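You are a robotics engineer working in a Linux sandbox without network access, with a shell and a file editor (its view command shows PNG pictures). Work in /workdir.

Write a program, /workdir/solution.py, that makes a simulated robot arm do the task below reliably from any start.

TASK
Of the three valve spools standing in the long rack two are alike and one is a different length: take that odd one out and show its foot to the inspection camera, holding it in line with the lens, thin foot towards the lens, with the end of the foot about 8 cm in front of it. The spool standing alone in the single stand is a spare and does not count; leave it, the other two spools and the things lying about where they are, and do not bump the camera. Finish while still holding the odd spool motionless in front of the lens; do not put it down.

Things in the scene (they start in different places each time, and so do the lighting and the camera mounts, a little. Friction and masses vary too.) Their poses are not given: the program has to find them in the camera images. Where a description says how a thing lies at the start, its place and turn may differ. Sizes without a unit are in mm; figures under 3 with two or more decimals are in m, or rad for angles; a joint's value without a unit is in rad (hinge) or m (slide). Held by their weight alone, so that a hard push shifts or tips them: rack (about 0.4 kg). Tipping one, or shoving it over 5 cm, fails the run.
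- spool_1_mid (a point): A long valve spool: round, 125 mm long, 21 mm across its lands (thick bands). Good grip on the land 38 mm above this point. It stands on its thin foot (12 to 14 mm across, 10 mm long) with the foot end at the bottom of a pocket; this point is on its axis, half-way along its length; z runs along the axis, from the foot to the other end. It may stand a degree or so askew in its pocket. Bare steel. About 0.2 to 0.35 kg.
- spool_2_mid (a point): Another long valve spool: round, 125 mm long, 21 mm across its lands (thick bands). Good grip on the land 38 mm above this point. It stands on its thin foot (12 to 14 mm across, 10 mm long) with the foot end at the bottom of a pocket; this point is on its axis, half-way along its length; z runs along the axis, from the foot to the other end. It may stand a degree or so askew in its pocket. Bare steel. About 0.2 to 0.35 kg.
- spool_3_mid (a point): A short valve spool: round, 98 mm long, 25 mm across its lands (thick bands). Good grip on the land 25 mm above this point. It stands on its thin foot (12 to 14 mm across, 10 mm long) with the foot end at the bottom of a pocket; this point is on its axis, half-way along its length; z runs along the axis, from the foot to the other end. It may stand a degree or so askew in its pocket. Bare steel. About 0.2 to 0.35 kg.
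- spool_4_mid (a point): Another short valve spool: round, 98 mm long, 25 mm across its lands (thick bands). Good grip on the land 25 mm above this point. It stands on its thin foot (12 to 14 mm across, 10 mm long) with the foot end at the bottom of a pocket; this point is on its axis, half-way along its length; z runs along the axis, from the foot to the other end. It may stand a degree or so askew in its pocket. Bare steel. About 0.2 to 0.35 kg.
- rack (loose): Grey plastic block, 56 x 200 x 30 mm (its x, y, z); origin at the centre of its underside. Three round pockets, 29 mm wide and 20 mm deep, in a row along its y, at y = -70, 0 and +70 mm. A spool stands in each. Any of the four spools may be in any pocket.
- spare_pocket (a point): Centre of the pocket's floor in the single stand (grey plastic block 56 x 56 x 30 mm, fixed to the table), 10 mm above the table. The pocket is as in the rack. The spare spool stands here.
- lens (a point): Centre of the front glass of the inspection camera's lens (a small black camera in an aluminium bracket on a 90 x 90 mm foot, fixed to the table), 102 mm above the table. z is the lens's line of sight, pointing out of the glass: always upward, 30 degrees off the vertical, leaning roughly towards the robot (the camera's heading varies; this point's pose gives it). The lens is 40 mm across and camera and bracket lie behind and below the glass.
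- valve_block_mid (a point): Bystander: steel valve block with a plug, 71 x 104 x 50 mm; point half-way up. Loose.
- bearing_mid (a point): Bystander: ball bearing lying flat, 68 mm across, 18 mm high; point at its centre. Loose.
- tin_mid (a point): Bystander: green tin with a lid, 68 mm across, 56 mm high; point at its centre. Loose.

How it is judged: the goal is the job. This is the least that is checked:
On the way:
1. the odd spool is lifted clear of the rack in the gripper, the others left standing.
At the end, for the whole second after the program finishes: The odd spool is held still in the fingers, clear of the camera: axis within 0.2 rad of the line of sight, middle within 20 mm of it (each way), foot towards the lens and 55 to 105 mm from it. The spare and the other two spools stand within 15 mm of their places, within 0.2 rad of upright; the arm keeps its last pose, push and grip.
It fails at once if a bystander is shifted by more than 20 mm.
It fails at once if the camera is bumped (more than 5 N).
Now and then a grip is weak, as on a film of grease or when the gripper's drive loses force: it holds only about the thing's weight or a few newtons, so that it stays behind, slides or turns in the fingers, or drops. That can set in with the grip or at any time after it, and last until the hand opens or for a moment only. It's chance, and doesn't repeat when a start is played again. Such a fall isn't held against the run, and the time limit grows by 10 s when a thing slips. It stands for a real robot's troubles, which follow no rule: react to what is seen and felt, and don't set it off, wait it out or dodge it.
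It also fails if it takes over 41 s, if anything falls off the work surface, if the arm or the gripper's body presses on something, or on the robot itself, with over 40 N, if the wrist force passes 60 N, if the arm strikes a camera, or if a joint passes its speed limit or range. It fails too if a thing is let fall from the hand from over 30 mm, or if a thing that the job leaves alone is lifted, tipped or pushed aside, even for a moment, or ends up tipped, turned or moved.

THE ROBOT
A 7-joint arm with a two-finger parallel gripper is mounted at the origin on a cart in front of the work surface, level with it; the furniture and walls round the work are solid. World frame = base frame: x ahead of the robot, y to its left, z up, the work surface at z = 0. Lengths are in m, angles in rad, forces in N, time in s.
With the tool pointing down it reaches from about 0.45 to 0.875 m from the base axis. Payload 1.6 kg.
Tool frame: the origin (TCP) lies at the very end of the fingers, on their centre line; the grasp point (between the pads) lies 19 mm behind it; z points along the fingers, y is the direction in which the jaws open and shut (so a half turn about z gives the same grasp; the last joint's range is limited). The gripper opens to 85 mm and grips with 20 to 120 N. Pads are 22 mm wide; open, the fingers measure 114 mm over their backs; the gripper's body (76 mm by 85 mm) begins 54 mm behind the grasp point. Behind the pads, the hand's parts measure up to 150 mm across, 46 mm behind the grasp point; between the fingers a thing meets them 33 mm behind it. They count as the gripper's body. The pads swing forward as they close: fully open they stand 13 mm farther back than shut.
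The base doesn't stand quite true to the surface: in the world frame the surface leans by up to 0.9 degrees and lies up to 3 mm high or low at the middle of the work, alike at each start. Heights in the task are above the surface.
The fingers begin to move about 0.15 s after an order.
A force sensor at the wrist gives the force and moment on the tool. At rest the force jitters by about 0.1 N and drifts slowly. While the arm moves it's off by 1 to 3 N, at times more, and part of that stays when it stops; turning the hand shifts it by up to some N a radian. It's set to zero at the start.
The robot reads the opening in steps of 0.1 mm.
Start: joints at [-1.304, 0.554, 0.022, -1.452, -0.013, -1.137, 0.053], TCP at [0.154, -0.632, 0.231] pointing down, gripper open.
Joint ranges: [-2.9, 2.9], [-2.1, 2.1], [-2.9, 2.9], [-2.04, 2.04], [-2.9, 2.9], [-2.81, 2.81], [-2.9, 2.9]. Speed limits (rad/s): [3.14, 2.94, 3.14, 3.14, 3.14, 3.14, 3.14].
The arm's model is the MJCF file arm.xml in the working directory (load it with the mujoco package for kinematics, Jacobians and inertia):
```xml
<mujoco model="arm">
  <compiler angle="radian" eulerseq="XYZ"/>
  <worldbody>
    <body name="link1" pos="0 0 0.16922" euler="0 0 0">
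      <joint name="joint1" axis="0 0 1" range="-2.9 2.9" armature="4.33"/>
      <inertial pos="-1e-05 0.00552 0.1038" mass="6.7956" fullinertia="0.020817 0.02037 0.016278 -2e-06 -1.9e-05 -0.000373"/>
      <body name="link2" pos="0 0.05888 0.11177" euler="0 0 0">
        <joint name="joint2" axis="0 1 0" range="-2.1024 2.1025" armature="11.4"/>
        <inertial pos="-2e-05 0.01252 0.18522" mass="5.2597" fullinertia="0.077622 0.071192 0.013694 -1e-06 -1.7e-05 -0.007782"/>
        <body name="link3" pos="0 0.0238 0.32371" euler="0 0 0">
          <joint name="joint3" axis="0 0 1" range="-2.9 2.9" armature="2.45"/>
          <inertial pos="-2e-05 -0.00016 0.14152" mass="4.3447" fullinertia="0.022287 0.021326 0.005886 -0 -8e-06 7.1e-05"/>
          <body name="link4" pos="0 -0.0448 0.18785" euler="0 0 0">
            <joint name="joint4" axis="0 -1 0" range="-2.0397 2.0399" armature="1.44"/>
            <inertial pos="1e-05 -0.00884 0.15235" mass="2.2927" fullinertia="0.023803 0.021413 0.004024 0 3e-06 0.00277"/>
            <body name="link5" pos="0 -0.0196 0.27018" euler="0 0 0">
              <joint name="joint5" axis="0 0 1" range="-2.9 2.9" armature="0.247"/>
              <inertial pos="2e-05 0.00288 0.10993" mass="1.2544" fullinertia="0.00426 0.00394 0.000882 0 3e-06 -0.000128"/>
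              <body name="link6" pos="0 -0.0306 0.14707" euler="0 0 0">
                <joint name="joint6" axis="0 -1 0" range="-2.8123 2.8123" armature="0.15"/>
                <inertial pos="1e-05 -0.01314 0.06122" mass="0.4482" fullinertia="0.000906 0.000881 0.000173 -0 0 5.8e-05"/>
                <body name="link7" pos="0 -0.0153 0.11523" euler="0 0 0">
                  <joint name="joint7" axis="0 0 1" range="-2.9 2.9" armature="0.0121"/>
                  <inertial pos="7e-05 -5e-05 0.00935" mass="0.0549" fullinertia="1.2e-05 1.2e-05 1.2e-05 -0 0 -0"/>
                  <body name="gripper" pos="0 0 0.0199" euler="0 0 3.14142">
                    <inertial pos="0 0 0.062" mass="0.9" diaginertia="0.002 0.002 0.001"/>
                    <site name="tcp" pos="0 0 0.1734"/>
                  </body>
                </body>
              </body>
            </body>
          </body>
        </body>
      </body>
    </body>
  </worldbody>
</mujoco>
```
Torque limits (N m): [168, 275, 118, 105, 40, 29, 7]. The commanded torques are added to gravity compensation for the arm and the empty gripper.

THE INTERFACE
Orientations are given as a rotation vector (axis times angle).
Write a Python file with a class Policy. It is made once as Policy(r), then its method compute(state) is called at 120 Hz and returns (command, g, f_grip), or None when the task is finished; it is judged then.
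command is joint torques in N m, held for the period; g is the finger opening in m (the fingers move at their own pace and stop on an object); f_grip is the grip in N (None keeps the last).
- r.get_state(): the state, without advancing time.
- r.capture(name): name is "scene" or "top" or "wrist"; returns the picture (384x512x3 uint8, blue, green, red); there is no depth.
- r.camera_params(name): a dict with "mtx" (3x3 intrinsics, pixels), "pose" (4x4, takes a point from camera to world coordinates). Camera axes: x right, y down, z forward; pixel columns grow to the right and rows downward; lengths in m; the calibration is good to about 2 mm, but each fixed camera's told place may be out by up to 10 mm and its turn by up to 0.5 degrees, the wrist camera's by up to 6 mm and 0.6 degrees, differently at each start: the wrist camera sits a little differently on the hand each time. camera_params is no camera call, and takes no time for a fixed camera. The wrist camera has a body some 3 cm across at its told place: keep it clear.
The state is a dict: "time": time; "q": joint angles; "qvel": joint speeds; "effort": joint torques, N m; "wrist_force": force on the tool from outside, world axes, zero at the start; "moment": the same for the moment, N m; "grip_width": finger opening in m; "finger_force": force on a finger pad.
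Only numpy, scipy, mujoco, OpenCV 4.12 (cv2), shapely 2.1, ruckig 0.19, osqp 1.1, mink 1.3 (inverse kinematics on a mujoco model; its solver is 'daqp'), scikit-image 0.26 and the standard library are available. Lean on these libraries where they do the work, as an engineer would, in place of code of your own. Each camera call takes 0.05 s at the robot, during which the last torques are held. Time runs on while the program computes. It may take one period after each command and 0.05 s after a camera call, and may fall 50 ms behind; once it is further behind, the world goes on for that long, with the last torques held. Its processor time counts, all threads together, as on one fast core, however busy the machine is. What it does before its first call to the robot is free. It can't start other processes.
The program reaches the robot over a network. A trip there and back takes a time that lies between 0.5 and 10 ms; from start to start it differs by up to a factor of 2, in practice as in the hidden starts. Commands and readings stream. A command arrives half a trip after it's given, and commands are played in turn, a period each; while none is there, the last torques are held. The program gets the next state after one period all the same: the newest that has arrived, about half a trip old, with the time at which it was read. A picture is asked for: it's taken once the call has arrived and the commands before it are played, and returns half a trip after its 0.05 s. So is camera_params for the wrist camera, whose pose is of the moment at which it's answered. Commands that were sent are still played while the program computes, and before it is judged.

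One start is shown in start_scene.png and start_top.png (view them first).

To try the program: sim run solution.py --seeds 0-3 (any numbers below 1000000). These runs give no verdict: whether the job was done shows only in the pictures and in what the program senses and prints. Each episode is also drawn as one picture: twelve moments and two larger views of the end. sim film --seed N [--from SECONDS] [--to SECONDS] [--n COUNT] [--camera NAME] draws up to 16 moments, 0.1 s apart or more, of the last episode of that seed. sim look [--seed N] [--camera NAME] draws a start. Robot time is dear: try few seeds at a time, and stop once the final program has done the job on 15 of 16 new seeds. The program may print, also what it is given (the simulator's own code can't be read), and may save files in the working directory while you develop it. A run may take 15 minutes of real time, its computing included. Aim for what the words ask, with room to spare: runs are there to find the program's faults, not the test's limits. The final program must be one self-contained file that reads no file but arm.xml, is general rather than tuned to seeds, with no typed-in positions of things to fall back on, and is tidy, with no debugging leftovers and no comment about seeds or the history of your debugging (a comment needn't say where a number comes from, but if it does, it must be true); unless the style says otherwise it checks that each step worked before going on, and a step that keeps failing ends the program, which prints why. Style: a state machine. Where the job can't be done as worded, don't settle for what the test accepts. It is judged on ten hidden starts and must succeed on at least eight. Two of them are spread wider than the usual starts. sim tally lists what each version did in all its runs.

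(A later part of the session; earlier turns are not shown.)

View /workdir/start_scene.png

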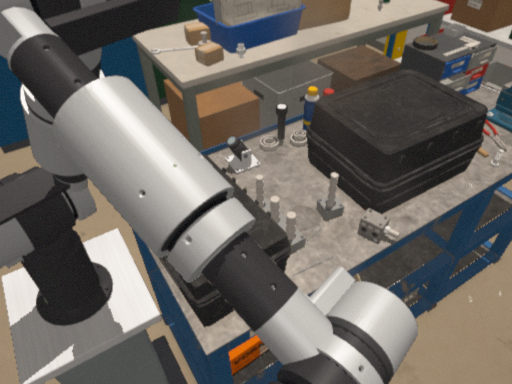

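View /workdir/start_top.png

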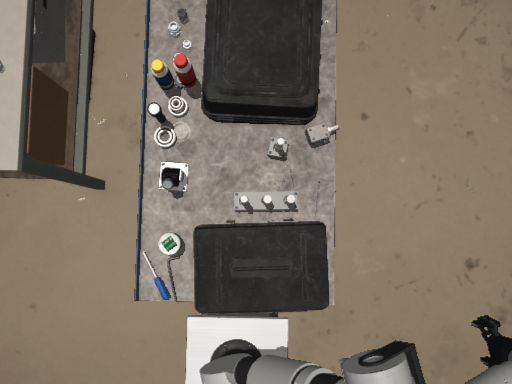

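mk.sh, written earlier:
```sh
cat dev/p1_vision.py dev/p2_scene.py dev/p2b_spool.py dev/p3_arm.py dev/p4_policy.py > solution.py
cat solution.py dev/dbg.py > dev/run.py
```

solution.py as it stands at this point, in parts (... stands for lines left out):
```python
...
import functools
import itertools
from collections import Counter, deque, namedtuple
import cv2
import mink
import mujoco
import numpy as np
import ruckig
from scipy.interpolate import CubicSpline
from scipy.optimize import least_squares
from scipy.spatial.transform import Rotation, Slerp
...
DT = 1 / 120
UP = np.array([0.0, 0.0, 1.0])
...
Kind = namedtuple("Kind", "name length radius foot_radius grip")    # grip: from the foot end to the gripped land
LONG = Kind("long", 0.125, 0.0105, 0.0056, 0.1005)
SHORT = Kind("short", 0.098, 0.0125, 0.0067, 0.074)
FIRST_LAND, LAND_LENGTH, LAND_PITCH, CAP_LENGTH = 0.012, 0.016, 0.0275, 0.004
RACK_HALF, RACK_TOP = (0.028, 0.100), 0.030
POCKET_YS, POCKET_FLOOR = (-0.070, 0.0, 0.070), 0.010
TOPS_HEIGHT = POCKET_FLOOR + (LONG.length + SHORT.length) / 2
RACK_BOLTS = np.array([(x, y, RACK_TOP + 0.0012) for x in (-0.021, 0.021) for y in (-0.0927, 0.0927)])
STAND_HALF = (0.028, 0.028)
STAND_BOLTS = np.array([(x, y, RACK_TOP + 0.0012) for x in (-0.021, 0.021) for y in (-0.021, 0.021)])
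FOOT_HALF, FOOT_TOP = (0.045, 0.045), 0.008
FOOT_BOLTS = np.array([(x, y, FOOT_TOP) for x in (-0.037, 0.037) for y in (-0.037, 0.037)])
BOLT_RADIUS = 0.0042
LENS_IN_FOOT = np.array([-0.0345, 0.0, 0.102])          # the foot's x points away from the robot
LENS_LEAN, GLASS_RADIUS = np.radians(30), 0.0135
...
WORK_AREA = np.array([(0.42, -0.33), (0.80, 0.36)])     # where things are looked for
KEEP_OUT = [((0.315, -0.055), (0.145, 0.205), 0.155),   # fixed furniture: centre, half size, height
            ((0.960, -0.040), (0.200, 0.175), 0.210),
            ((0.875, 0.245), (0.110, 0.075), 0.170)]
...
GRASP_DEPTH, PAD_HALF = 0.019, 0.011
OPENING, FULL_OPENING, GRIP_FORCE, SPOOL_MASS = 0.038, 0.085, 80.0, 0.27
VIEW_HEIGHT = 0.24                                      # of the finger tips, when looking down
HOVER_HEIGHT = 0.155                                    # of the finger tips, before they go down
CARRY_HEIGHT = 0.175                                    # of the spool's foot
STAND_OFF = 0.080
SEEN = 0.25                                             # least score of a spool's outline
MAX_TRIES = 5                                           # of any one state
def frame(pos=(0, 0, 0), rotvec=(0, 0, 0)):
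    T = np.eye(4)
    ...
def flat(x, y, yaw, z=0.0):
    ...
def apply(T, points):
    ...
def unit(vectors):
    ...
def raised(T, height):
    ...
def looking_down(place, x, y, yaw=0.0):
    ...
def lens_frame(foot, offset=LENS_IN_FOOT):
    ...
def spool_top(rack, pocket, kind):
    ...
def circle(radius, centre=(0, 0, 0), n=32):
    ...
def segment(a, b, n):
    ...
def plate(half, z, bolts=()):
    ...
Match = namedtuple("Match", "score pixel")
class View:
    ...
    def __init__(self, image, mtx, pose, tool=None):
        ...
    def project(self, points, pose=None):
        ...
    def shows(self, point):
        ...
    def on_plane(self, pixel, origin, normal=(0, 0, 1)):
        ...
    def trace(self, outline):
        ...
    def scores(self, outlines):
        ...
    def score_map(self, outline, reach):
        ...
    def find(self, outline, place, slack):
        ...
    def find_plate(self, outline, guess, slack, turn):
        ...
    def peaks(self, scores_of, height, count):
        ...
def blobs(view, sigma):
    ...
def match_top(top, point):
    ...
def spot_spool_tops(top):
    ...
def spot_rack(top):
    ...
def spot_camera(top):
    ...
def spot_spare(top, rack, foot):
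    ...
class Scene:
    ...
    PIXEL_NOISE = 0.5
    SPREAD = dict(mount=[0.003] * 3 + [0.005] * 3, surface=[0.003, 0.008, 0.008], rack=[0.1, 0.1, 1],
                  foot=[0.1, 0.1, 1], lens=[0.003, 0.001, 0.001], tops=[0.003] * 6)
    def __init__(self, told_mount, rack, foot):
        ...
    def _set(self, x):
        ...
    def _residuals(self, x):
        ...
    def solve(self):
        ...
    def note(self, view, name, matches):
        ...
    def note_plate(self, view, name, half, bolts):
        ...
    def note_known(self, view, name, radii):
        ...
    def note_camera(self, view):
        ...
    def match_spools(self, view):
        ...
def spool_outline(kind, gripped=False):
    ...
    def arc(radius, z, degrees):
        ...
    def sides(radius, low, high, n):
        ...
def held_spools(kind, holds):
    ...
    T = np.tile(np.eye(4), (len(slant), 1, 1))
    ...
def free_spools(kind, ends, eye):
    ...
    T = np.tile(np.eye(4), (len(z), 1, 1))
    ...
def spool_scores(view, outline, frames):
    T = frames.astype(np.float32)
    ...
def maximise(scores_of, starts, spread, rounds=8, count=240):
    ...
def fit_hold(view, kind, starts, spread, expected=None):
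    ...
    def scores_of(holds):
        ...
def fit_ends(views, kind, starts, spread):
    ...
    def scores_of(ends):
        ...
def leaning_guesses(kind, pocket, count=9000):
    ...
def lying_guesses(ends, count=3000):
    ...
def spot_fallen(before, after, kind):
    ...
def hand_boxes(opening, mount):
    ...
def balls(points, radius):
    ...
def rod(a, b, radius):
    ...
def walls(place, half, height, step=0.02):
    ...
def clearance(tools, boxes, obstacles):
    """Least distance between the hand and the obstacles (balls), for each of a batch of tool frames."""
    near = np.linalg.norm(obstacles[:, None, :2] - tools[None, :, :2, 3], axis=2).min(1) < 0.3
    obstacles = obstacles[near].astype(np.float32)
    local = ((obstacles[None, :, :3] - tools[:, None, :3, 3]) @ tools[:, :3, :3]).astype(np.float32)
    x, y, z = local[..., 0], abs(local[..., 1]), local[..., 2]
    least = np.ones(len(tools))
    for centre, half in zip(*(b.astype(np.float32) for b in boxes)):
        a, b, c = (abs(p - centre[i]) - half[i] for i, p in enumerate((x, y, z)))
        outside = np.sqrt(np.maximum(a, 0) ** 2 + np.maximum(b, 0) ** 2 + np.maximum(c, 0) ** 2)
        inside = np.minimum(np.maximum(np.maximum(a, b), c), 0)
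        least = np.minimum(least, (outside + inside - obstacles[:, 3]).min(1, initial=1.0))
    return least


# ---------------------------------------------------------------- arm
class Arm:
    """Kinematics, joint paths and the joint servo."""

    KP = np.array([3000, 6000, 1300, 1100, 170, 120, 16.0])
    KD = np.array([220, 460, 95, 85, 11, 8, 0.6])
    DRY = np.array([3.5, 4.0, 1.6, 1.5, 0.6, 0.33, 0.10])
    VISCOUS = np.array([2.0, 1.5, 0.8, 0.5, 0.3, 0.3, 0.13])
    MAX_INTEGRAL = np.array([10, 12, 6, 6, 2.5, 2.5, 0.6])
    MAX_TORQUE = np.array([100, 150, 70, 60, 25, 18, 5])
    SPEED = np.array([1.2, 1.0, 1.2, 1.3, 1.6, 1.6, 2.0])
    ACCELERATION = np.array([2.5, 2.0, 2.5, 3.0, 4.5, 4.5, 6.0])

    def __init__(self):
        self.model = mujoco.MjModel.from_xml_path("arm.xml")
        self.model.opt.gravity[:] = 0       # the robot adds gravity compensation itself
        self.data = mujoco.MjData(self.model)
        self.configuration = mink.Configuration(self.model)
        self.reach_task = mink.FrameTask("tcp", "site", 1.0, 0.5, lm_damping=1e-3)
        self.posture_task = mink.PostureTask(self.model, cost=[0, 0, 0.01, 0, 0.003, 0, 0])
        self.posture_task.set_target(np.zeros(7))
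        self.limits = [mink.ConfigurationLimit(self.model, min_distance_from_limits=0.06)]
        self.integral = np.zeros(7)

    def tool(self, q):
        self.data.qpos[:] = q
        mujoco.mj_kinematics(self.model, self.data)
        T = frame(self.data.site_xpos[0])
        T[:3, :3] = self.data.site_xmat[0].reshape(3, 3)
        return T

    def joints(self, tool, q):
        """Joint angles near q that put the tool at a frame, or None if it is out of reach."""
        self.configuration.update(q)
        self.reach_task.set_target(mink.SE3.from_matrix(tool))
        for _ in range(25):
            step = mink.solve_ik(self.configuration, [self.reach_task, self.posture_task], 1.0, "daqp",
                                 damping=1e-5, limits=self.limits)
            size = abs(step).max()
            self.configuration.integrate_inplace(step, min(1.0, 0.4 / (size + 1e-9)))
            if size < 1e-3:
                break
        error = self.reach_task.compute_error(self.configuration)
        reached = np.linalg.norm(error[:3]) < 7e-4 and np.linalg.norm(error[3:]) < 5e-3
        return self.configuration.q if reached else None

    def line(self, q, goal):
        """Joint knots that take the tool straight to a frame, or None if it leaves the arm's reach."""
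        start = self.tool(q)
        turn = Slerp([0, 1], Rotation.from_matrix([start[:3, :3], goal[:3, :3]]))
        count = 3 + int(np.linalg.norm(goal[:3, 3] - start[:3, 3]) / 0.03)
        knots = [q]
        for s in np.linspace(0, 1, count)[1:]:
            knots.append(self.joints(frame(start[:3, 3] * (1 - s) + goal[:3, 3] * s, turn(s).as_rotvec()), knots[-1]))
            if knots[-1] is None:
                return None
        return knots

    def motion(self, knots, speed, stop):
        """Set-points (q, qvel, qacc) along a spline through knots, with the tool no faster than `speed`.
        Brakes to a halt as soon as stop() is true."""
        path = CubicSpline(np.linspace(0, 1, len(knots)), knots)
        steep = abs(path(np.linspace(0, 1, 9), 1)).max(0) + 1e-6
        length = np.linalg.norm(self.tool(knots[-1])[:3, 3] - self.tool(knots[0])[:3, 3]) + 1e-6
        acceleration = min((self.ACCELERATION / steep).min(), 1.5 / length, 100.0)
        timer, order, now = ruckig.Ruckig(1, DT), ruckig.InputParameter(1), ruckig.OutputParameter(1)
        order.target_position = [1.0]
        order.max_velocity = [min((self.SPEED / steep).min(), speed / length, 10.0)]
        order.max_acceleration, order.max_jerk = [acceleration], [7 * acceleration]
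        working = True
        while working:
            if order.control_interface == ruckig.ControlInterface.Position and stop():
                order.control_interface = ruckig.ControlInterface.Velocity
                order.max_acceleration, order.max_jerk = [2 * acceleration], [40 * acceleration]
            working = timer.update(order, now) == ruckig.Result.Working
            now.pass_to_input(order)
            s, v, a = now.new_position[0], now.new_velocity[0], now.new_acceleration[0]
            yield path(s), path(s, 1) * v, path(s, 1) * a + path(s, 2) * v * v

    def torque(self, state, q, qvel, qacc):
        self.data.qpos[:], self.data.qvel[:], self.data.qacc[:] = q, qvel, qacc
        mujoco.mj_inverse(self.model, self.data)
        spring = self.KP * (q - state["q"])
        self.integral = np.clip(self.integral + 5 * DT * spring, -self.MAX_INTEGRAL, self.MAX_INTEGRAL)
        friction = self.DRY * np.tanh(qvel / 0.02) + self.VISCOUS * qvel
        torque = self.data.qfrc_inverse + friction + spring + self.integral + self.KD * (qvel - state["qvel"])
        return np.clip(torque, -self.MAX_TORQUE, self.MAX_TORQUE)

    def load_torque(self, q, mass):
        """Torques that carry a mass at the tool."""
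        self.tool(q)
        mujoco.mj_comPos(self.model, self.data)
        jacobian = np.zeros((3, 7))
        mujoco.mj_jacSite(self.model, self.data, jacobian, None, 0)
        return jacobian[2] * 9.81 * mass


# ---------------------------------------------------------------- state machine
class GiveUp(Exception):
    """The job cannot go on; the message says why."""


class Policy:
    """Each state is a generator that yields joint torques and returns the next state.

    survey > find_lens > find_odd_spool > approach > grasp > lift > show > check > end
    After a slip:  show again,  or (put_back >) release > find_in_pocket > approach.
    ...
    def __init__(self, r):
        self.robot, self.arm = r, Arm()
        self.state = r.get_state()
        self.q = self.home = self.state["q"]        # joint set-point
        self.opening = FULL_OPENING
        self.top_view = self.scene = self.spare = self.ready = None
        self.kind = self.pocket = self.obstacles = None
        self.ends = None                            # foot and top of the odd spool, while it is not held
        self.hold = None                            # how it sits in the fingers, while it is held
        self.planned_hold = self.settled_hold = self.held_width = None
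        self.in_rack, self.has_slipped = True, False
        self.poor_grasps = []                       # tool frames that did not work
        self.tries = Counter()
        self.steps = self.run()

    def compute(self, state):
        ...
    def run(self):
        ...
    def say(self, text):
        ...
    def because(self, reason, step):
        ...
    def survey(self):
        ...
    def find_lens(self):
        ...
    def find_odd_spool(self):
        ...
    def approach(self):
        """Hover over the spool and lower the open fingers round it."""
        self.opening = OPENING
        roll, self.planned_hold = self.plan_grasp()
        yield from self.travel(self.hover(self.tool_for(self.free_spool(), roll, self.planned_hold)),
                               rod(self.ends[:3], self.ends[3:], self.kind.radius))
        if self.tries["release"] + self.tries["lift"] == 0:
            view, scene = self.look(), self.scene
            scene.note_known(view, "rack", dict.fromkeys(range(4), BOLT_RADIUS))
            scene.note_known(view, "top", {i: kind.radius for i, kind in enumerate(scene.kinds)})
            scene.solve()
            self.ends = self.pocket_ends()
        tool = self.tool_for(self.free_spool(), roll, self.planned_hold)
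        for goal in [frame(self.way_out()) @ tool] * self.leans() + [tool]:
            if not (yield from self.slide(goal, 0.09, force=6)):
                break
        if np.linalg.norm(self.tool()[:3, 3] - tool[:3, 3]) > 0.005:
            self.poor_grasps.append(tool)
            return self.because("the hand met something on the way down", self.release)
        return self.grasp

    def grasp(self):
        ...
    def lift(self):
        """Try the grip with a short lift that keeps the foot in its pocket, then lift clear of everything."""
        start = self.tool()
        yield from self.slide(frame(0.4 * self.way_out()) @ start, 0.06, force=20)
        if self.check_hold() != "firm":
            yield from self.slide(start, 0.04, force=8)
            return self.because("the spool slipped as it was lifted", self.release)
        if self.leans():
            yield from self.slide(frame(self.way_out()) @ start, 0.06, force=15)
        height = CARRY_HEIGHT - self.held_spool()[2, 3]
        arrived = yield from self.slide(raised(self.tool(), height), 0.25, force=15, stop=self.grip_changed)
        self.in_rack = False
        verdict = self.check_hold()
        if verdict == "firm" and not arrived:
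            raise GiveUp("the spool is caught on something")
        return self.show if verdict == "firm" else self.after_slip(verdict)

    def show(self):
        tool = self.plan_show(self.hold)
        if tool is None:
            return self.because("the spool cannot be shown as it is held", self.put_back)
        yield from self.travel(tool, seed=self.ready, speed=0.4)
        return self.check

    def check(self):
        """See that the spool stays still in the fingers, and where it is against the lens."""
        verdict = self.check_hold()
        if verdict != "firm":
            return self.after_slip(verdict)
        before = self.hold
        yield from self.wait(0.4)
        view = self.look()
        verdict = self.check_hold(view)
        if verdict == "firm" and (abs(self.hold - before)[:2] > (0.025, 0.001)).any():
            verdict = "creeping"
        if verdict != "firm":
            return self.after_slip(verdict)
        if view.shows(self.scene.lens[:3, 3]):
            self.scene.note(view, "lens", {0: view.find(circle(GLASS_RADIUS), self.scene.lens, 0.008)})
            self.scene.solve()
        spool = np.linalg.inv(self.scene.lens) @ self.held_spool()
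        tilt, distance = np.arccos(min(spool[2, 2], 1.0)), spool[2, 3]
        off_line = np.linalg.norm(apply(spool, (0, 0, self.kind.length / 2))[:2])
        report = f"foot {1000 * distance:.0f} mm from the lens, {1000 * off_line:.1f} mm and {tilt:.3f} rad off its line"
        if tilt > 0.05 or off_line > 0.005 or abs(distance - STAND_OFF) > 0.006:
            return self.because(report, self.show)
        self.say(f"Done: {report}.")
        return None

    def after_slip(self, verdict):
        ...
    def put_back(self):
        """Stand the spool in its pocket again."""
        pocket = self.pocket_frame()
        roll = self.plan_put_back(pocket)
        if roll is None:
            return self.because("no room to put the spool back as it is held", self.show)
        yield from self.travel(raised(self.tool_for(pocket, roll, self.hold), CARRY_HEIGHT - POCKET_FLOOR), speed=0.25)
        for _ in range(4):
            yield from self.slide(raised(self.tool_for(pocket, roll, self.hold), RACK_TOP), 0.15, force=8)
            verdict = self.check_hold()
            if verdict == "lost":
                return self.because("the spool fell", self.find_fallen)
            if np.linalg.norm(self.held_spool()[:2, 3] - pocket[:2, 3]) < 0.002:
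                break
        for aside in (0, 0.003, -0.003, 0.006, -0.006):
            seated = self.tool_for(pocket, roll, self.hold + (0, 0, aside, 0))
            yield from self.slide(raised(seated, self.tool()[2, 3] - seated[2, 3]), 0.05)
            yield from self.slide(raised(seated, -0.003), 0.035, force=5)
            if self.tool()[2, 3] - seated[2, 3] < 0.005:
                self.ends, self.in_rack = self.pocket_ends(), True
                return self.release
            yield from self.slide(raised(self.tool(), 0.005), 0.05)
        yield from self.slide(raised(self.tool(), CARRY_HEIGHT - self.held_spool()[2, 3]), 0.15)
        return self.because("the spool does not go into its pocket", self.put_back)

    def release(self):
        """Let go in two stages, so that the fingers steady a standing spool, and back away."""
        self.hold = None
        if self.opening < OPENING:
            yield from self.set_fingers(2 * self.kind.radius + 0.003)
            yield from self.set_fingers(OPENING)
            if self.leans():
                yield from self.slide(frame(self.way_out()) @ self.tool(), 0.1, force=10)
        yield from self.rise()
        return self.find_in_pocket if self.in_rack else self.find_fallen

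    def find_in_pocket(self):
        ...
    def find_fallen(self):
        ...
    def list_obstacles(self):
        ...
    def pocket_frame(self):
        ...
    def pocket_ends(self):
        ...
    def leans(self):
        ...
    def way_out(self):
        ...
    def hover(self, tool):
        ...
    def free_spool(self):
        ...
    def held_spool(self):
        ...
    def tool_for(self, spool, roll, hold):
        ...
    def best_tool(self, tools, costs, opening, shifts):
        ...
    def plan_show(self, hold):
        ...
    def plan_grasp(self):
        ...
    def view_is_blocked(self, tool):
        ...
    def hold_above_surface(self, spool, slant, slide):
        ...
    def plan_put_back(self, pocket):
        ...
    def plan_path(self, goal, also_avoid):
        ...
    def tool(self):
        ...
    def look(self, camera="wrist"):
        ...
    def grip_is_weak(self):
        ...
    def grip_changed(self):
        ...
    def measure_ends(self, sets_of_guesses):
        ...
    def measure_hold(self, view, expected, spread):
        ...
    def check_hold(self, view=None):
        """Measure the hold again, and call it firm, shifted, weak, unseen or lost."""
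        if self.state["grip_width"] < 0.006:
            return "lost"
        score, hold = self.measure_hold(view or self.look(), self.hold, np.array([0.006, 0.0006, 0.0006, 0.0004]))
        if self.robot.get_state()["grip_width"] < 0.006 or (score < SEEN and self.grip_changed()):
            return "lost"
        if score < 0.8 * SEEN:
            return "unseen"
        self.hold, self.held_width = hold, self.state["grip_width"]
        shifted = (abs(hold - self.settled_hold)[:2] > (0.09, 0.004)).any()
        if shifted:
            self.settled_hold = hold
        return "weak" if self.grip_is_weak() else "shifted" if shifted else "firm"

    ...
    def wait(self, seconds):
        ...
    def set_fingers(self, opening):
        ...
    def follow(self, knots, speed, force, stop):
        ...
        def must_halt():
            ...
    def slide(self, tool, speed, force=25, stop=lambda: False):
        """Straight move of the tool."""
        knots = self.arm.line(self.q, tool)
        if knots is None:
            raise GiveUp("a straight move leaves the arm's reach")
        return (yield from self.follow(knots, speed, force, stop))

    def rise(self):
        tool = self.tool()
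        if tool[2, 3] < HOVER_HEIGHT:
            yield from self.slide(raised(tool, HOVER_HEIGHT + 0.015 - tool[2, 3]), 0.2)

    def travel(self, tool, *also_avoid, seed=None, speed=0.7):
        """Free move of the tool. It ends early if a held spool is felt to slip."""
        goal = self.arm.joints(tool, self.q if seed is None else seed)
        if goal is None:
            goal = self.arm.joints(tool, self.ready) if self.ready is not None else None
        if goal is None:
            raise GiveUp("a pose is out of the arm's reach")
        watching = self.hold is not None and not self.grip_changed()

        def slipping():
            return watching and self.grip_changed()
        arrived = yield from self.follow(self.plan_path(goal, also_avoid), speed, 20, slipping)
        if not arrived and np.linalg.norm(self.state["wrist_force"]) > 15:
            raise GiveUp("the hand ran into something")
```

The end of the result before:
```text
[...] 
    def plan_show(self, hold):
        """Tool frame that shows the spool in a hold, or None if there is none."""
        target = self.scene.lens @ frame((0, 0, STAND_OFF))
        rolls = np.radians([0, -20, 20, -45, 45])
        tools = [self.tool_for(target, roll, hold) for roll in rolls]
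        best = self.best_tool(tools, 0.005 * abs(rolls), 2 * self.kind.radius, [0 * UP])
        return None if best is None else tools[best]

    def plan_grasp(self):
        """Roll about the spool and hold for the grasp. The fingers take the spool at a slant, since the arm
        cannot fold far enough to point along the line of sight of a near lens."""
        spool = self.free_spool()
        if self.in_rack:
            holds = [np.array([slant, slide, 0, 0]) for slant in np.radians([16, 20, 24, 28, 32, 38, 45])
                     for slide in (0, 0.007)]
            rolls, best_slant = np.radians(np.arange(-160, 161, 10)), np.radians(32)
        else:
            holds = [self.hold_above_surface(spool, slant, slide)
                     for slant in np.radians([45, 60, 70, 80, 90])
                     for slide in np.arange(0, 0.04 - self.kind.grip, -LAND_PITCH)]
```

```bash
cd /workdir; python - <<'E'
s=open('dev/p4_policy.py').read()
def rep(a,b):
    global s
    assert a in s,a
    s=s.replace(a,b)
def cut(a,b,new):
    global s
    i=s.index(a); j=s.index(b,i) if b else len(s); s=s[:i]+new+s[j:]
rep('''        report = f"foot {1000 * distance:.0f} mm from the lens, {1000 * off_line:.1f} mm and {tilt:.3f} rad off its line"
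''','''        report = (f"foot {1000 * distance:.0f} mm from the lens, "
                  f"{1000 * off_line:.1f} mm and {tilt:.3f} rad off its line of sight")
''')
rep('''        yield from self.travel(raised(self.tool_for(pocket, roll, self.hold), CARRY_HEIGHT - POCKET_FLOOR), speed=0.25)
        for _ in range(4):
''','''        above = raised(self.tool_for(pocket, roll, self.hold), CARRY_HEIGHT - POCKET_FLOOR)
        arrived = yield from self.travel(above, speed=0.25)
        if self.check_hold() == "lost":
            return self.because("the spool fell", self.find_fallen)
        if not arrived:
            return self.because("the spool slipped again", self.put_back)
        for _ in range(4):
''')
rep('''            verdict = self.check_hold()
            if verdict == "lost":
                return self.because("the spool fell", self.find_fallen)
            if np''','''            if self.check_hold() == "lost":
                return self.because("the spool fell", self.find_fallen)
            if np''')
rep('''        if self.robot.get_state()["grip_width"] < 0.006 or (score < SEEN and self.grip_changed()):
''','''        now = self.robot.get_state()
        if now["grip_width"] < 0.006 or (score < SEEN and now["finger_force"] < 0.3):
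''')
rep('''        """Free move of the tool. It ends early if a held spool is felt to slip."""''','''        """Free move of the tool; false if it ended early because a held spool was felt to slip."""''')
cut('''        watching = self.hold''',None,'''        watching, slipped = self.hold is not None and not self.grip_changed(), False

        def slipping():
            nonlocal slipped
            slipped = watching and self.grip_changed()
            return slipped
        arrived = yield from self.follow(self.plan_path(goal, also_avoid), speed, 20, slipping)
        if not arrived and not slipped:
            raise GiveUp("the hand ran into something")
        return arrived
''')
rep('''        if goal is None:
            goal = self.arm.joints(tool, self.ready) if self.ready is not None else None
''','''        if goal is None and self.ready is not None:
            goal = self.arm.joints(tool, self.ready)
''')
rep('''        arrived = yield from self.slide(raised(self.tool(), height), 0.25, force=15, stop=self.grip_changed)
        self.in_rack = False
        verdict = self.check_hold()
        if verdict == "firm" and not arrived:
            raise GiveUp("the spool is caught on something")
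        return self.show if verdict == "firm" else self.after_slip(verdict)
''','''        arrived = yield from self.slide(raised(self.tool(), height), 0.25, force=15, stop=self.grip_changed)
        verdict = self.check_hold()
        if not arrived and verdict != "lost" and self.in_rack and self.held_spool()[2, 3] < RACK_TOP:
            yield from self.slide(start, 0.04, force=8)
            return self.because("the spool slipped or caught in its pocket", self.release)
        self.in_rack = False
        return self.show if verdict == "firm" else self.after_slip(verdict)
''')
rep('''        yield from self.travel(tool, seed=self.ready, speed=0.4)
''','''        yield from self.lift_clear()
        yield from self.travel(tool, seed=self.ready, speed=0.4)
''')
rep('''    def rise(self):
''','''    def lift_clear(self):
        """Raise a held spool that hangs too low to be carried."""
        height = CARRY_HEIGHT - self.held_spool()[2, 3]
        if height > 0.025:
            yield from self.slide(raised(self.tool(), height), 0.25, force=15)

    def rise(self):
        """Raise the empty hand above the things."""
''')
rep('''        above = raised(self.tool_for(pocket, roll, self.hold), CARRY_HEIGHT - POCKET_FLOOR)
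''','''        yield from self.lift_clear()
        above = raised(self.tool_for(pocket, roll, self.hold), CARRY_HEIGHT - POCKET_FLOOR)
''')
rep('''        yield from self.slide(raised(self.tool(), CARRY_HEIGHT - self.held_spool()[2, 3]), 0.15)
        return self.because("the spool does not''','''        return self.because("the spool does not''')
rep('''        self.top_view = self.scene = self.spare = self.ready = None
''','''        self.ready = None                           # joints over the work, from which others are solved
        self.top_view = self.scene = self.spare = None
''')
rep('''        for goal in [frame(self.way_out()) @ tool] * self.leans() + [tool]:
''','''        for goal in (frame(self.way_out()) @ tool, tool) if self.leans() else (tool,):
''')
rep('''        if self.tries["release"] + self.tries["lift"] == 0:
''','''        if self.tries["approach"] == 1:             # nothing has been touched yet: refine the estimate from near
''')
open('dev/p4_policy.py','w').write(s)
E
sh dev/mk.sh; python -m pyflakes solution.py 2>&1 | head; sim run solution.py --seeds 100-107 | grep -v drawn
```

```text
seed 100: ran (14.0 s, 1.54 s of it while the program computed)
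  peaks (forces smoothed over 0.04 s; joint_speed as a share of its limit): {'wrist_N': 5.22, 'joint_speed': 0.61}
  printed:
      4.9 s  the odd spool is the short one in pocket 3 (margin 0.79)
     12.6 s  Done: foot 81 mm from the lens, 0.8 mm and 0.002 rad off its line of sight.
seed 101: ran (14.56 s, 1.66 s of it while the program computed)
  peaks (forces smoothed over 0.04 s; joint_speed as a share of its limit): {'wrist_N': 4.86, 'joint_speed': 0.61}
  printed:
      5.5 s  the odd spool is the long one in pocket 3 (margin 1.78)
     13.1 s  Done: foot 80 mm from the lens, 0.4 mm and 0.004 rad off its line of sight.
seed 102: ran (14.18 s, 1.47 s of it while the program computed)
  peaks (forces smoothed over 0.04 s; joint_speed as a share of its limit): {'wrist_N': 6.2, 'joint_speed': 0.61}
  printed:
      5.0 s  the odd spool is the short one in pocket 2 (margin 1.02)
     12.7 s  Done: foot 79 mm from the lens, 0.4 mm and 0.007 rad off its line of sight.
seed 103: ran (14.11 s, 1.62 s of it while the program computed)
  peaks (forces smoothed over 0.04 s; joint_speed as a share of its limit): {'wrist_N': 6.74, 'joint_speed': 0.61}
  printed:
      5.1 s  the odd spool is the short one in pocket 3 (margin 0.77)
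     12.7 s  Done: foot 80 mm from the lens, 0.4 mm and 0.002 rad off its line of sight.
seed 104: ran (13.96 s, 1.64 s of it while the program computed)
  peaks (forces smoothed over 0.04 s; joint_speed as a share of its limit): {'wrist_N': 5.11, 'joint_speed': 0.61}
  printed:
      4.9 s  the odd spool is the long one in pocket 2 (margin 1.26)
     12.5 s  Done: foot 80 mm from the lens, 0.2 mm and 0.000 rad off its line of sight.
seed 105: ran (14.16 s, 1.47 s of it while the program computed)
  peaks (forces smoothed over 0.04 s; joint_speed as a share of its limit): {'wrist_N': 4.99, 'joint_speed': 0.61}
  printed:
      5.0 s  the odd spool is the short one in pocket 2 (margin 1.23)
     12.7 s  Done: foot 80 mm from the lens, 0.3 mm and 0.004 rad off its line of sight.
seed 106: ran (14.37 s, 1.56 s of it while the program computed)
  peaks (forces smoothed over 0.04 s; joint_speed as a share of its limit): {'wrist_N': 5.98, 'joint_speed': 0.61}
  printed:
      4.9 s  the odd spool is the short one in pocket 2 (margin 1.37)
     12.9 s  Done: foot 81 mm from the lens, 0.9 mm and 0.010 rad off its line of sight.
seed 107: ran (14.37 s, 1.54 s of it while the program computed)
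  peaks (forces smoothed over 0.04 s; joint_speed as a share of its limit): {'wrist_N': 6.49, 'joint_speed': 0.61}
  printed:
      4.9 s  the odd spool is the short one in pocket 2 (margin 1.14)
     12.9 s  Done: foot 80 mm from the lens, 0.2 mm and 0.004 rad off its line of sight.
8 run
```

```bash
cd /workdir; sim run solution.py --seeds 108-115 | grep -v drawn; python - <<'E'
import cv2,numpy as np,glob,os
ims=[cv2.imread(max(glob.glob(f'pics/film_*_{s}.png'),key=os.path.getmtime))[675:] for s in range(100,116)]
ims=[np.hstack([cv2.resize(i[:,150:470],None,fx=.75,fy=.75),cv2.resize(i[110:300,770:1040],(380,338))]) for i in ims]
ims+= [0*ims[0]]*2
cv2.imwrite('m.png',np.vstack([np.hstack(ims[k:k+3]) for k in range(0,18,3)]))
E
sim tally | tail -4
```

View /workdir/m.png

```text
seed 108: ran (14.11 s, 1.62 s of it while the program computed)
  peaks (forces smoothed over 0.04 s; joint_speed as a share of its limit): {'wrist_N': 5.69, 'joint_speed': 0.61}
  printed:
      4.9 s  the odd spool is the short one in pocket 3 (margin 0.92)
     12.7 s  Done: foot 80 mm from the lens, 0.3 mm and 0.002 rad off its line of sight.
seed 109: ran (14.14 s, 1.51 s of it while the program computed)
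  peaks (forces smoothed over 0.04 s; joint_speed as a share of its limit): {'wrist_N': 4.77, 'joint_speed': 0.61}
  printed:
      4.9 s  the odd spool is the short one in pocket 3 (margin 0.88)
     12.7 s  Done: foot 80 mm from the lens, 0.2 mm and 0.002 rad off its line of sight.
seed 110: ran (14.22 s, 1.62 s of it while the program computed)
  peaks (forces smoothed over 0.04 s; joint_speed as a share of its limit): {'wrist_N': 4.71, 'joint_speed': 0.61}
  printed:
      5.2 s  the odd spool is the long one in pocket 1 (margin 1.32)
     12.7 s  Done: foot 80 mm from the lens, 0.3 mm and 0.003 rad off its line of sight.
seed 111: ran (15.27 s, 1.53 s of it while the program computed)
  peaks (forces smoothed over 0.04 s; joint_speed as a share of its limit): {'wrist_N': 5.7, 'joint_speed': 0.61}
  printed:
      5.6 s  the odd spool is the short one in pocket 1 (margin 1.00)
     13.8 s  Done: foot 80 mm from the lens, 0.6 mm and 0.007 rad off its line of sight.
seed 112: ran (14.22 s, 1.49 s of it while the program computed)
  peaks (forces smoothed over 0.04 s; joint_speed as a share of its limit): {'wrist_N': 7.98, 'joint_speed': 0.61}
  printed:
      5.0 s  the odd spool is the short one in pocket 1 (margin 1.26)
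     12.8 s  Done: foot 80 mm from the lens, 0.5 mm and 0.001 rad off its line of sight.
seed 113: ran (14.0 s, 1.61 s of it while the program computed)
  peaks (forces smoothed over 0.04 s; joint_speed as a share of its limit): {'wrist_N': 4.97, 'joint_speed': 0.61}
  printed:
      4.9 s  the odd spool is the long one in pocket 1 (margin 1.59)
     12.5 s  Done: foot 80 mm from the lens, 0.6 mm and 0.002 rad off its line of sight.
seed 114: ran (14.73 s, 1.6 s of it while the program computed)
  peaks (forces smoothed over 0.04 s; joint_speed as a share of its limit): {'wrist_N': 4.52, 'joint_speed': 0.61}
  printed:
      5.7 s  the odd spool is the long one in pocket 2 (margin 1.47)
     13.3 s  Done: foot 80 mm from the lens, 0.4 mm and 0.002 rad off its line of sight.
seed 115: ran (14.03 s, 1.61 s of it while the program computed)
  peaks (forces smoothed over 0.04 s; joint_speed as a share of its limit): {'wrist_N': 7.19, 'joint_speed': 0.61}
  printed:
      5.0 s  the odd spool is the short one in pocket 1 (margin 0.56)
     12.6 s  Done: foot 80 mm from the lens, 0.3 mm and 0.004 rad off its line of sight.
8 run
version 14, dev/run_weak.py: 1 runs, on seeds 25; peak wrist force 4 N, highest fall 0 mm, largest shift of a thing to be left alone 0 mm
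version 15, dev/run_drop.py: 2 runs, on seeds 25-26; peak wrist force 30 N, highest fall 38 mm, largest shift of a thing to be left alone 2 mm
version 16, dev/run_drop.py: 3 runs, on seeds 26-28; peak wrist force 6 N, highest fall 43 mm, largest shift of a thing to be left alone 1 mm
version 17, solution.py as it stands: 16 runs, on seeds 100-115; peak wrist force 8 N, highest fall 0 mm, largest shift of a thing to be left alone 0 mm
```

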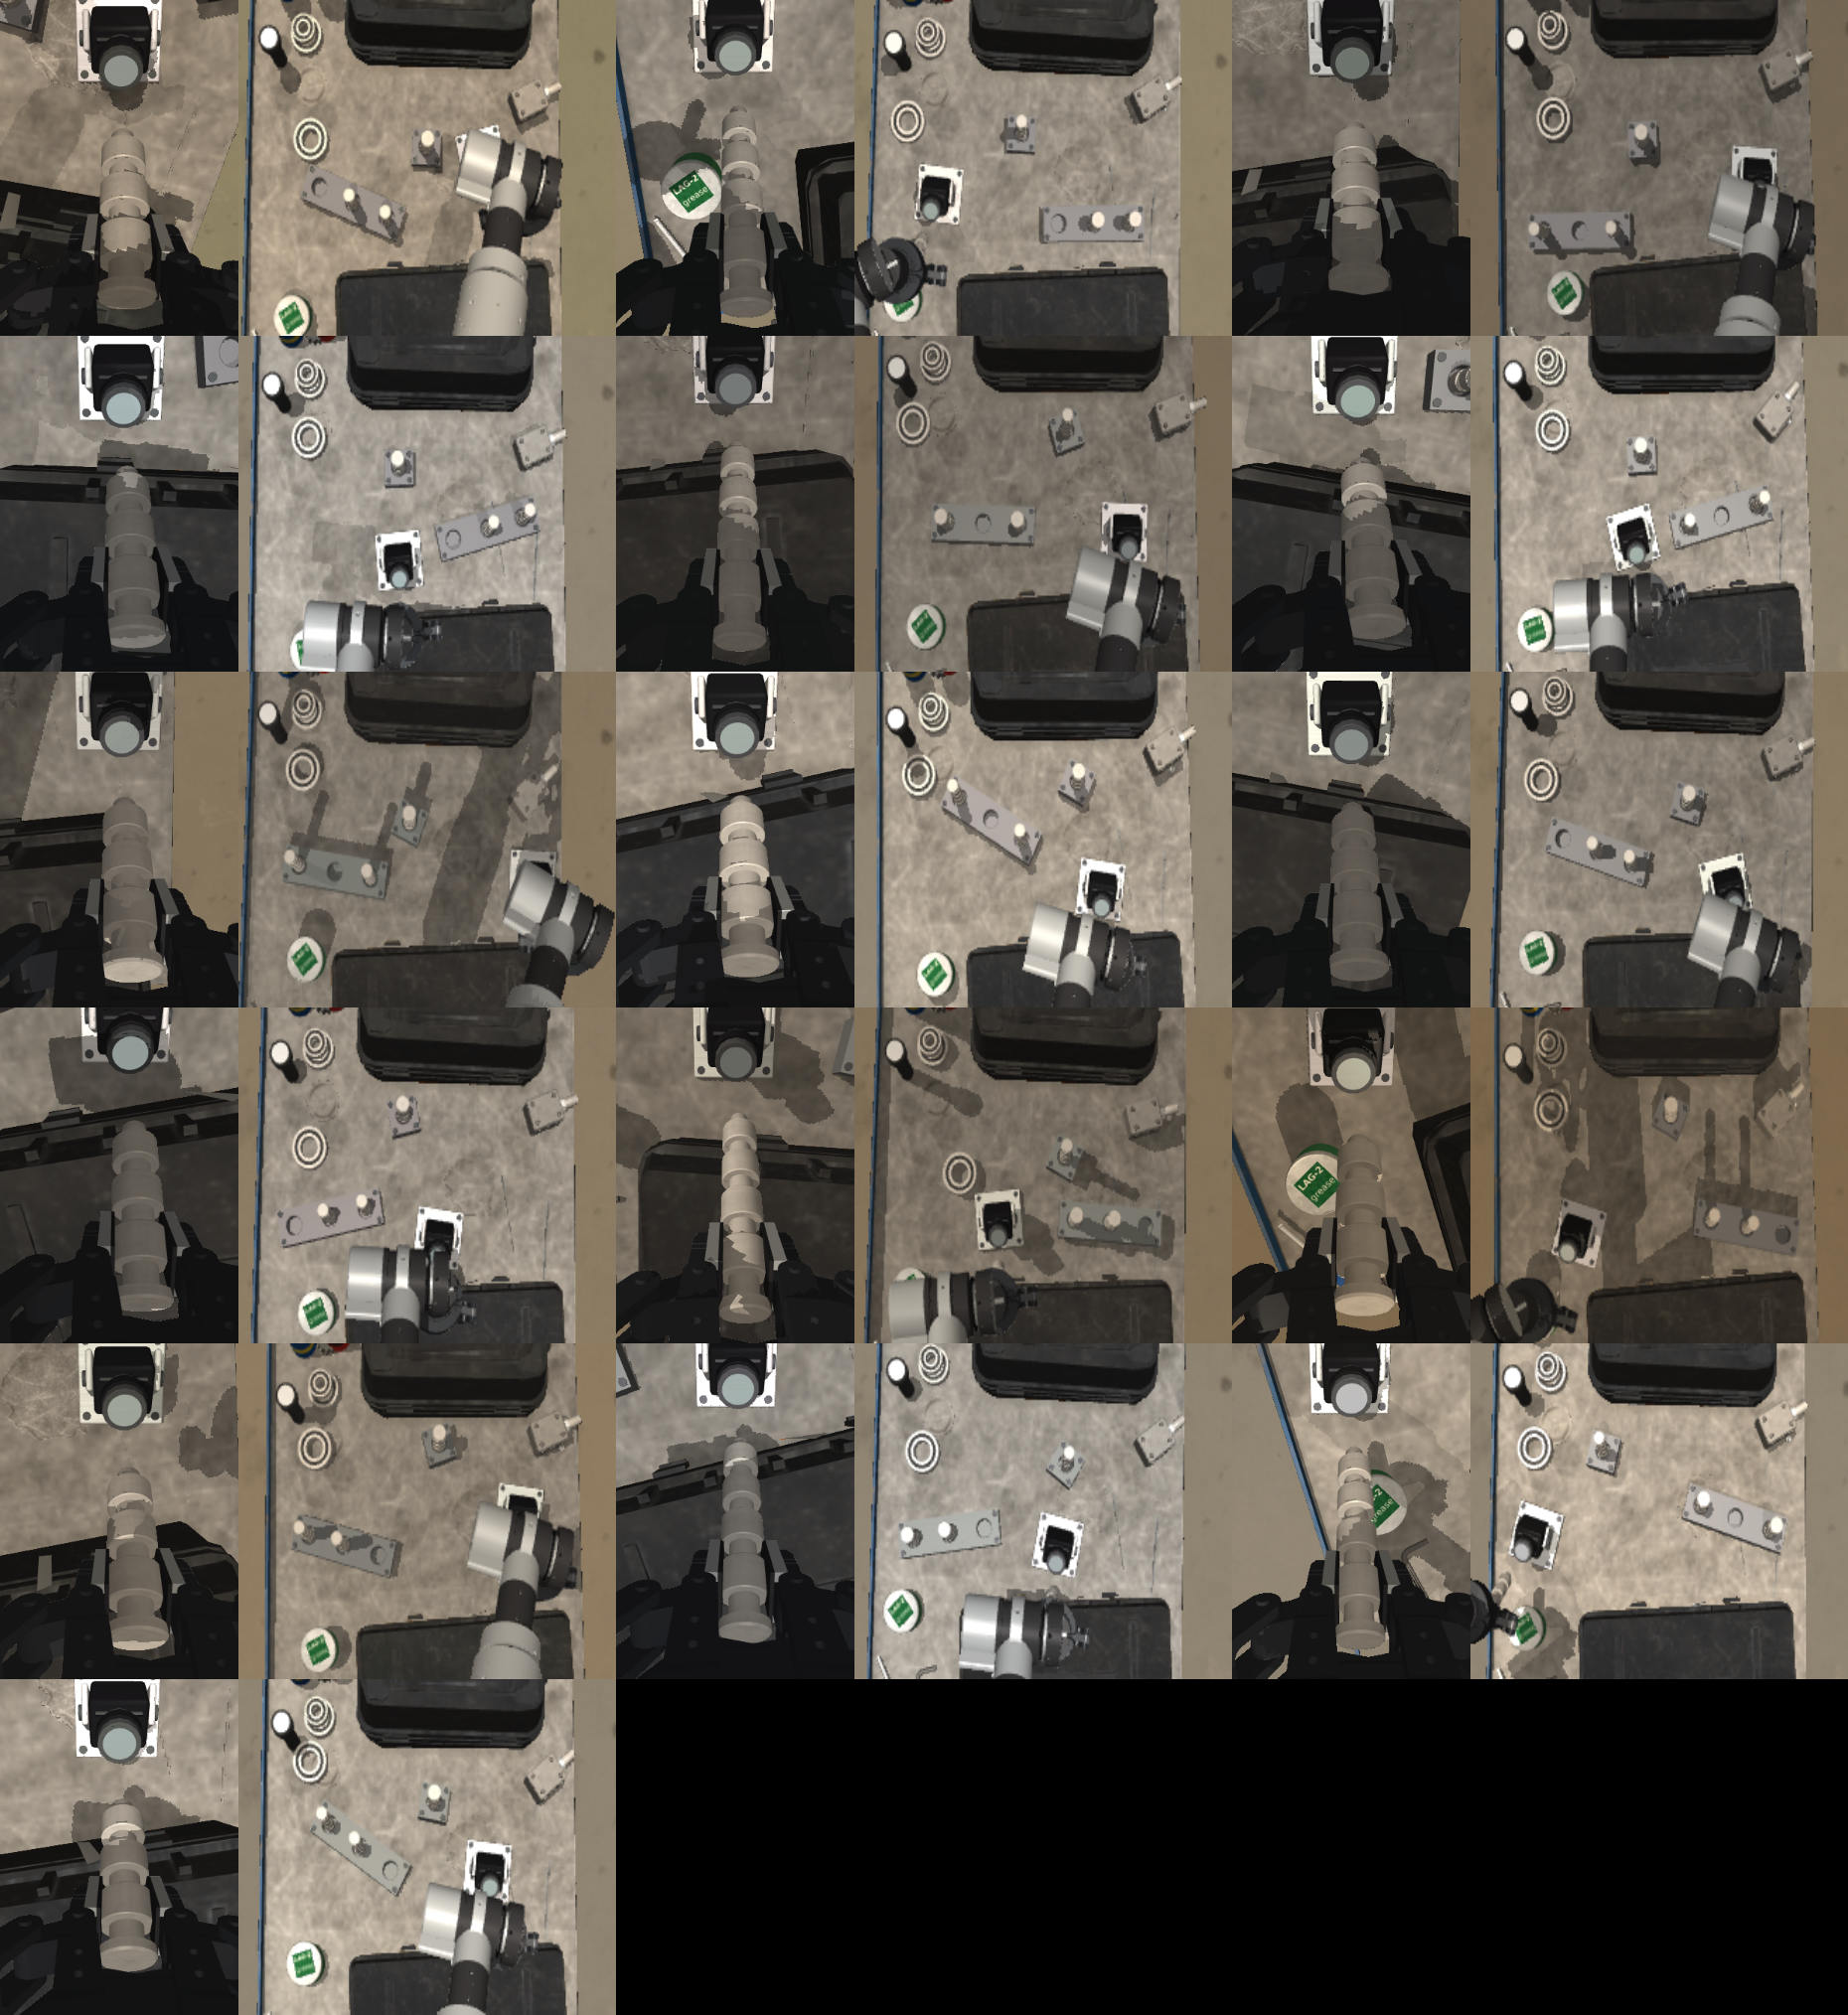

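```bash
cd /workdir; cat > dev/smoke.py <<'E'
exec(open('solution.py').read())
import pickle
S,L,I=pickle.load(open('data/r_42561.pkl','rb'))   # recorded drop episode: pictures are replayed
tops=[s for s in S if s['name']=='top']; wr=[s for s in S if s['name']=='wrist']
class Rob:
    def __init__(s): s.t=0; s.q=L[0,8:15].copy(); s.w=0.085; s.f=0; s.ntop=0; s.arm=Arm()
    def get_state(s): return dict(time=s.t,q=s.q,qvel=np.zeros(7),wrist_force=np.zeros(3),grip_width=s.w,finger_force=s.f)
    def shot(s,n):
        if n=='top': return tops[min(s.ntop-1,1)]
        T=s.arm.tool(s.q); return min(wr,key=lambda x:abs(x['tcp']-T).sum()+5*abs(x['tcp']-T)[:3,3].sum())
    def capture(s,n): s.ntop+=n=='top'; s.t+=.05; return s.shot(n)['im']
    def camera_params(s,n):
        x=s.shot(n); return dict(mtx=x['K'],pose=x['pose'] if n=='top' else s.arm.tool(s.q)@np.linalg.inv(wr[0]['tcp'])@wr[0]['pose'])
def run(case):
    print('---',case); r=Rob(); p=Policy(r); ev={'on':False,'used':False}; fe=fit_ends
    def mh(view,exp,spread):
        if ev['on'] and case in('slide','turn','small'):
            return .5,p.planned_hold+dict(slide=(0,.03,0,0),turn=(-.5,0,0,0),small=(-.12,.005,0,0))[case]
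        return .5,np.array(exp,float)
    p.measure_hold=mh
    globals()['fit_ends']=lambda v,k,st,sp:(.5,p.pocket_ends()) if p.tries['find_in_pocket'] else fe(v,k,st,sp)
    while True:
        o=p.compute(r.get_state())
        if o is None: break
        r.t+=DT; r.q=p.q
        if not ev['used'] and p.tries['lift' if case=='weak_lift' else 'show']==1:
            ev.setdefault('t',r.t)
            if r.t>ev['t']+.6: ev['on']=ev['used']=True
        if o[1]>0: ev['on']=False
        stop=0 if ev['on'] and case=='drop' else 0.022
        r.w+=np.clip(max(o[1],stop)-r.w,-.001,.001); r.f=0 if r.w>.0221 or stop==0 else 3 if ev['on'] and 'weak' in case else 78
    globals()['fit_ends']=fe
for c in ('drop','slide','turn','small','weak','weak_lift'): run(c)
E
python dev/smoke.py; grep -n -i "seed\b\|debug\|pickle" solution.py; awk 'length>120' solution.py | wc -l; sim tally
```

```text
--- drop
  5.1 s  the odd spool is the short one in pocket 3 (margin 0.64)
 11.0 s  the spool fell; next: find_fallen
 24.0 s  Done: foot 78 mm from the lens, 0.9 mm and 0.003 rad off its line of sight.
--- slide
  5.1 s  the odd spool is the short one in pocket 3 (margin 0.64)
 11.4 s  the grip is not firm (shifted); next: put_back
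 27.5 s  Done: foot 80 mm from the lens, 0.0 mm and 0.000 rad off its line of sight.
--- turn
  5.1 s  the odd spool is the short one in pocket 3 (margin 0.64)
 11.4 s  the grip is not firm (shifted); next: put_back
 26.9 s  Done: foot 80 mm from the lens, 0.0 mm and 0.000 rad off its line of sight.
--- small
  5.1 s  the odd spool is the short one in pocket 3 (margin 0.64)
 11.4 s  the grip is not firm (shifted); next: show
 12.5 s  Done: foot 80 mm from the lens, 0.0 mm and 0.000 rad off its line of sight.
--- weak
  5.1 s  the odd spool is the short one in pocket 3 (margin 0.64)
 11.0 s  the grip is not firm (weak); next: put_back
 26.2 s  Done: foot 80 mm from the lens, 0.0 mm and 0.000 rad off its line of sight.
--- weak_lift
  5.1 s  the odd spool is the short one in pocket 3 (margin 0.64)
  9.8 s  the spool slipped or caught in its pocket; next: release
 20.7 s  Done: foot 80 mm from the lens, 0.0 mm and 0.000 rad off its line of sight.
774:        yield from self.travel(tool, seed=self.ready, speed=0.4)
863:        yield from self.travel(self.arm.tool(self.home), seed=self.home)
1019:            yield from self.travel(looking_down(flat(np.clip(x, 0.48, 0.7), y, 0), 0, side), seed=self.ready)
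1109:    def travel(self, tool, *also_avoid, seed=None, speed=0.7):
1111:        goal = self.arm.joints(tool, self.q if seed is None else seed)
0
versions 1-5: 17 runs
version 6, dev/run_back.py: 3 runs, on seeds 9,13,15; peak wrist force 8 N, highest fall 0 mm, largest shift of a thing to be left alone 0 mm
version 7, dev/run_drop.py: 3 runs, on seeds 16-18; peak wrist force 9 N, highest fall 784 mm, largest shift of a thing to be left alone 1 mm
version 8, dev/run_drop.py: 4 runs, on seeds 16-17,19-20; peak wrist force 9 N, highest fall 132 mm, largest shift of a thing to be left alone 1 mm
version 9, dev/run_drop.py: 4 runs, on seeds 16,18,21-22; peak wrist force 10 N, highest fall 126 mm, largest shift of a thing to be left alone 4 mm
version 10, dev/run_drop.py: 1 runs, on seeds 16; peak wrist force 9 N, highest fall 115 mm, largest shift of a thing to be left alone 0 mm
version 11, dev/run_slip.py: 1 runs, on seeds 23; peak wrist force 4 N, highest fall 0 mm, largest shift of a thing to be left alone 0 mm
version 12, dev/run_slip.py: 2 runs, on seeds 23-24; peak wrist force 5 N, highest fall 115 mm, largest shift of a thing to be left alone 0 mm
version 13, dev/run_weak.py: 1 runs, on seeds 25; peak wrist force 4 N, highest fall 133 mm, largest shift of a thing to be left alone 0 mm
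version 14, dev/run_weak.py: 1 runs, on seeds 25; peak wrist force 4 N, highest fall 0 mm, largest shift of a thing to be left alone 0 mm
version 15, dev/run_drop.py: 2 runs, on seeds 25-26; peak wrist force 30 N, highest fall 38 mm, largest shift of a thing to be left alone 2 mm
version 16, dev/run_drop.py: 3 runs, on seeds 26-28; peak wrist force 6 N, highest fall 43 mm, largest shift of a thing to be left alone 1 mm
version 17, solution.py as it stands: 16 runs, on seeds 100-115; peak wrist force 8 N, highest fall 0 mm, largest shift of a thing to be left alone 0 mm
```

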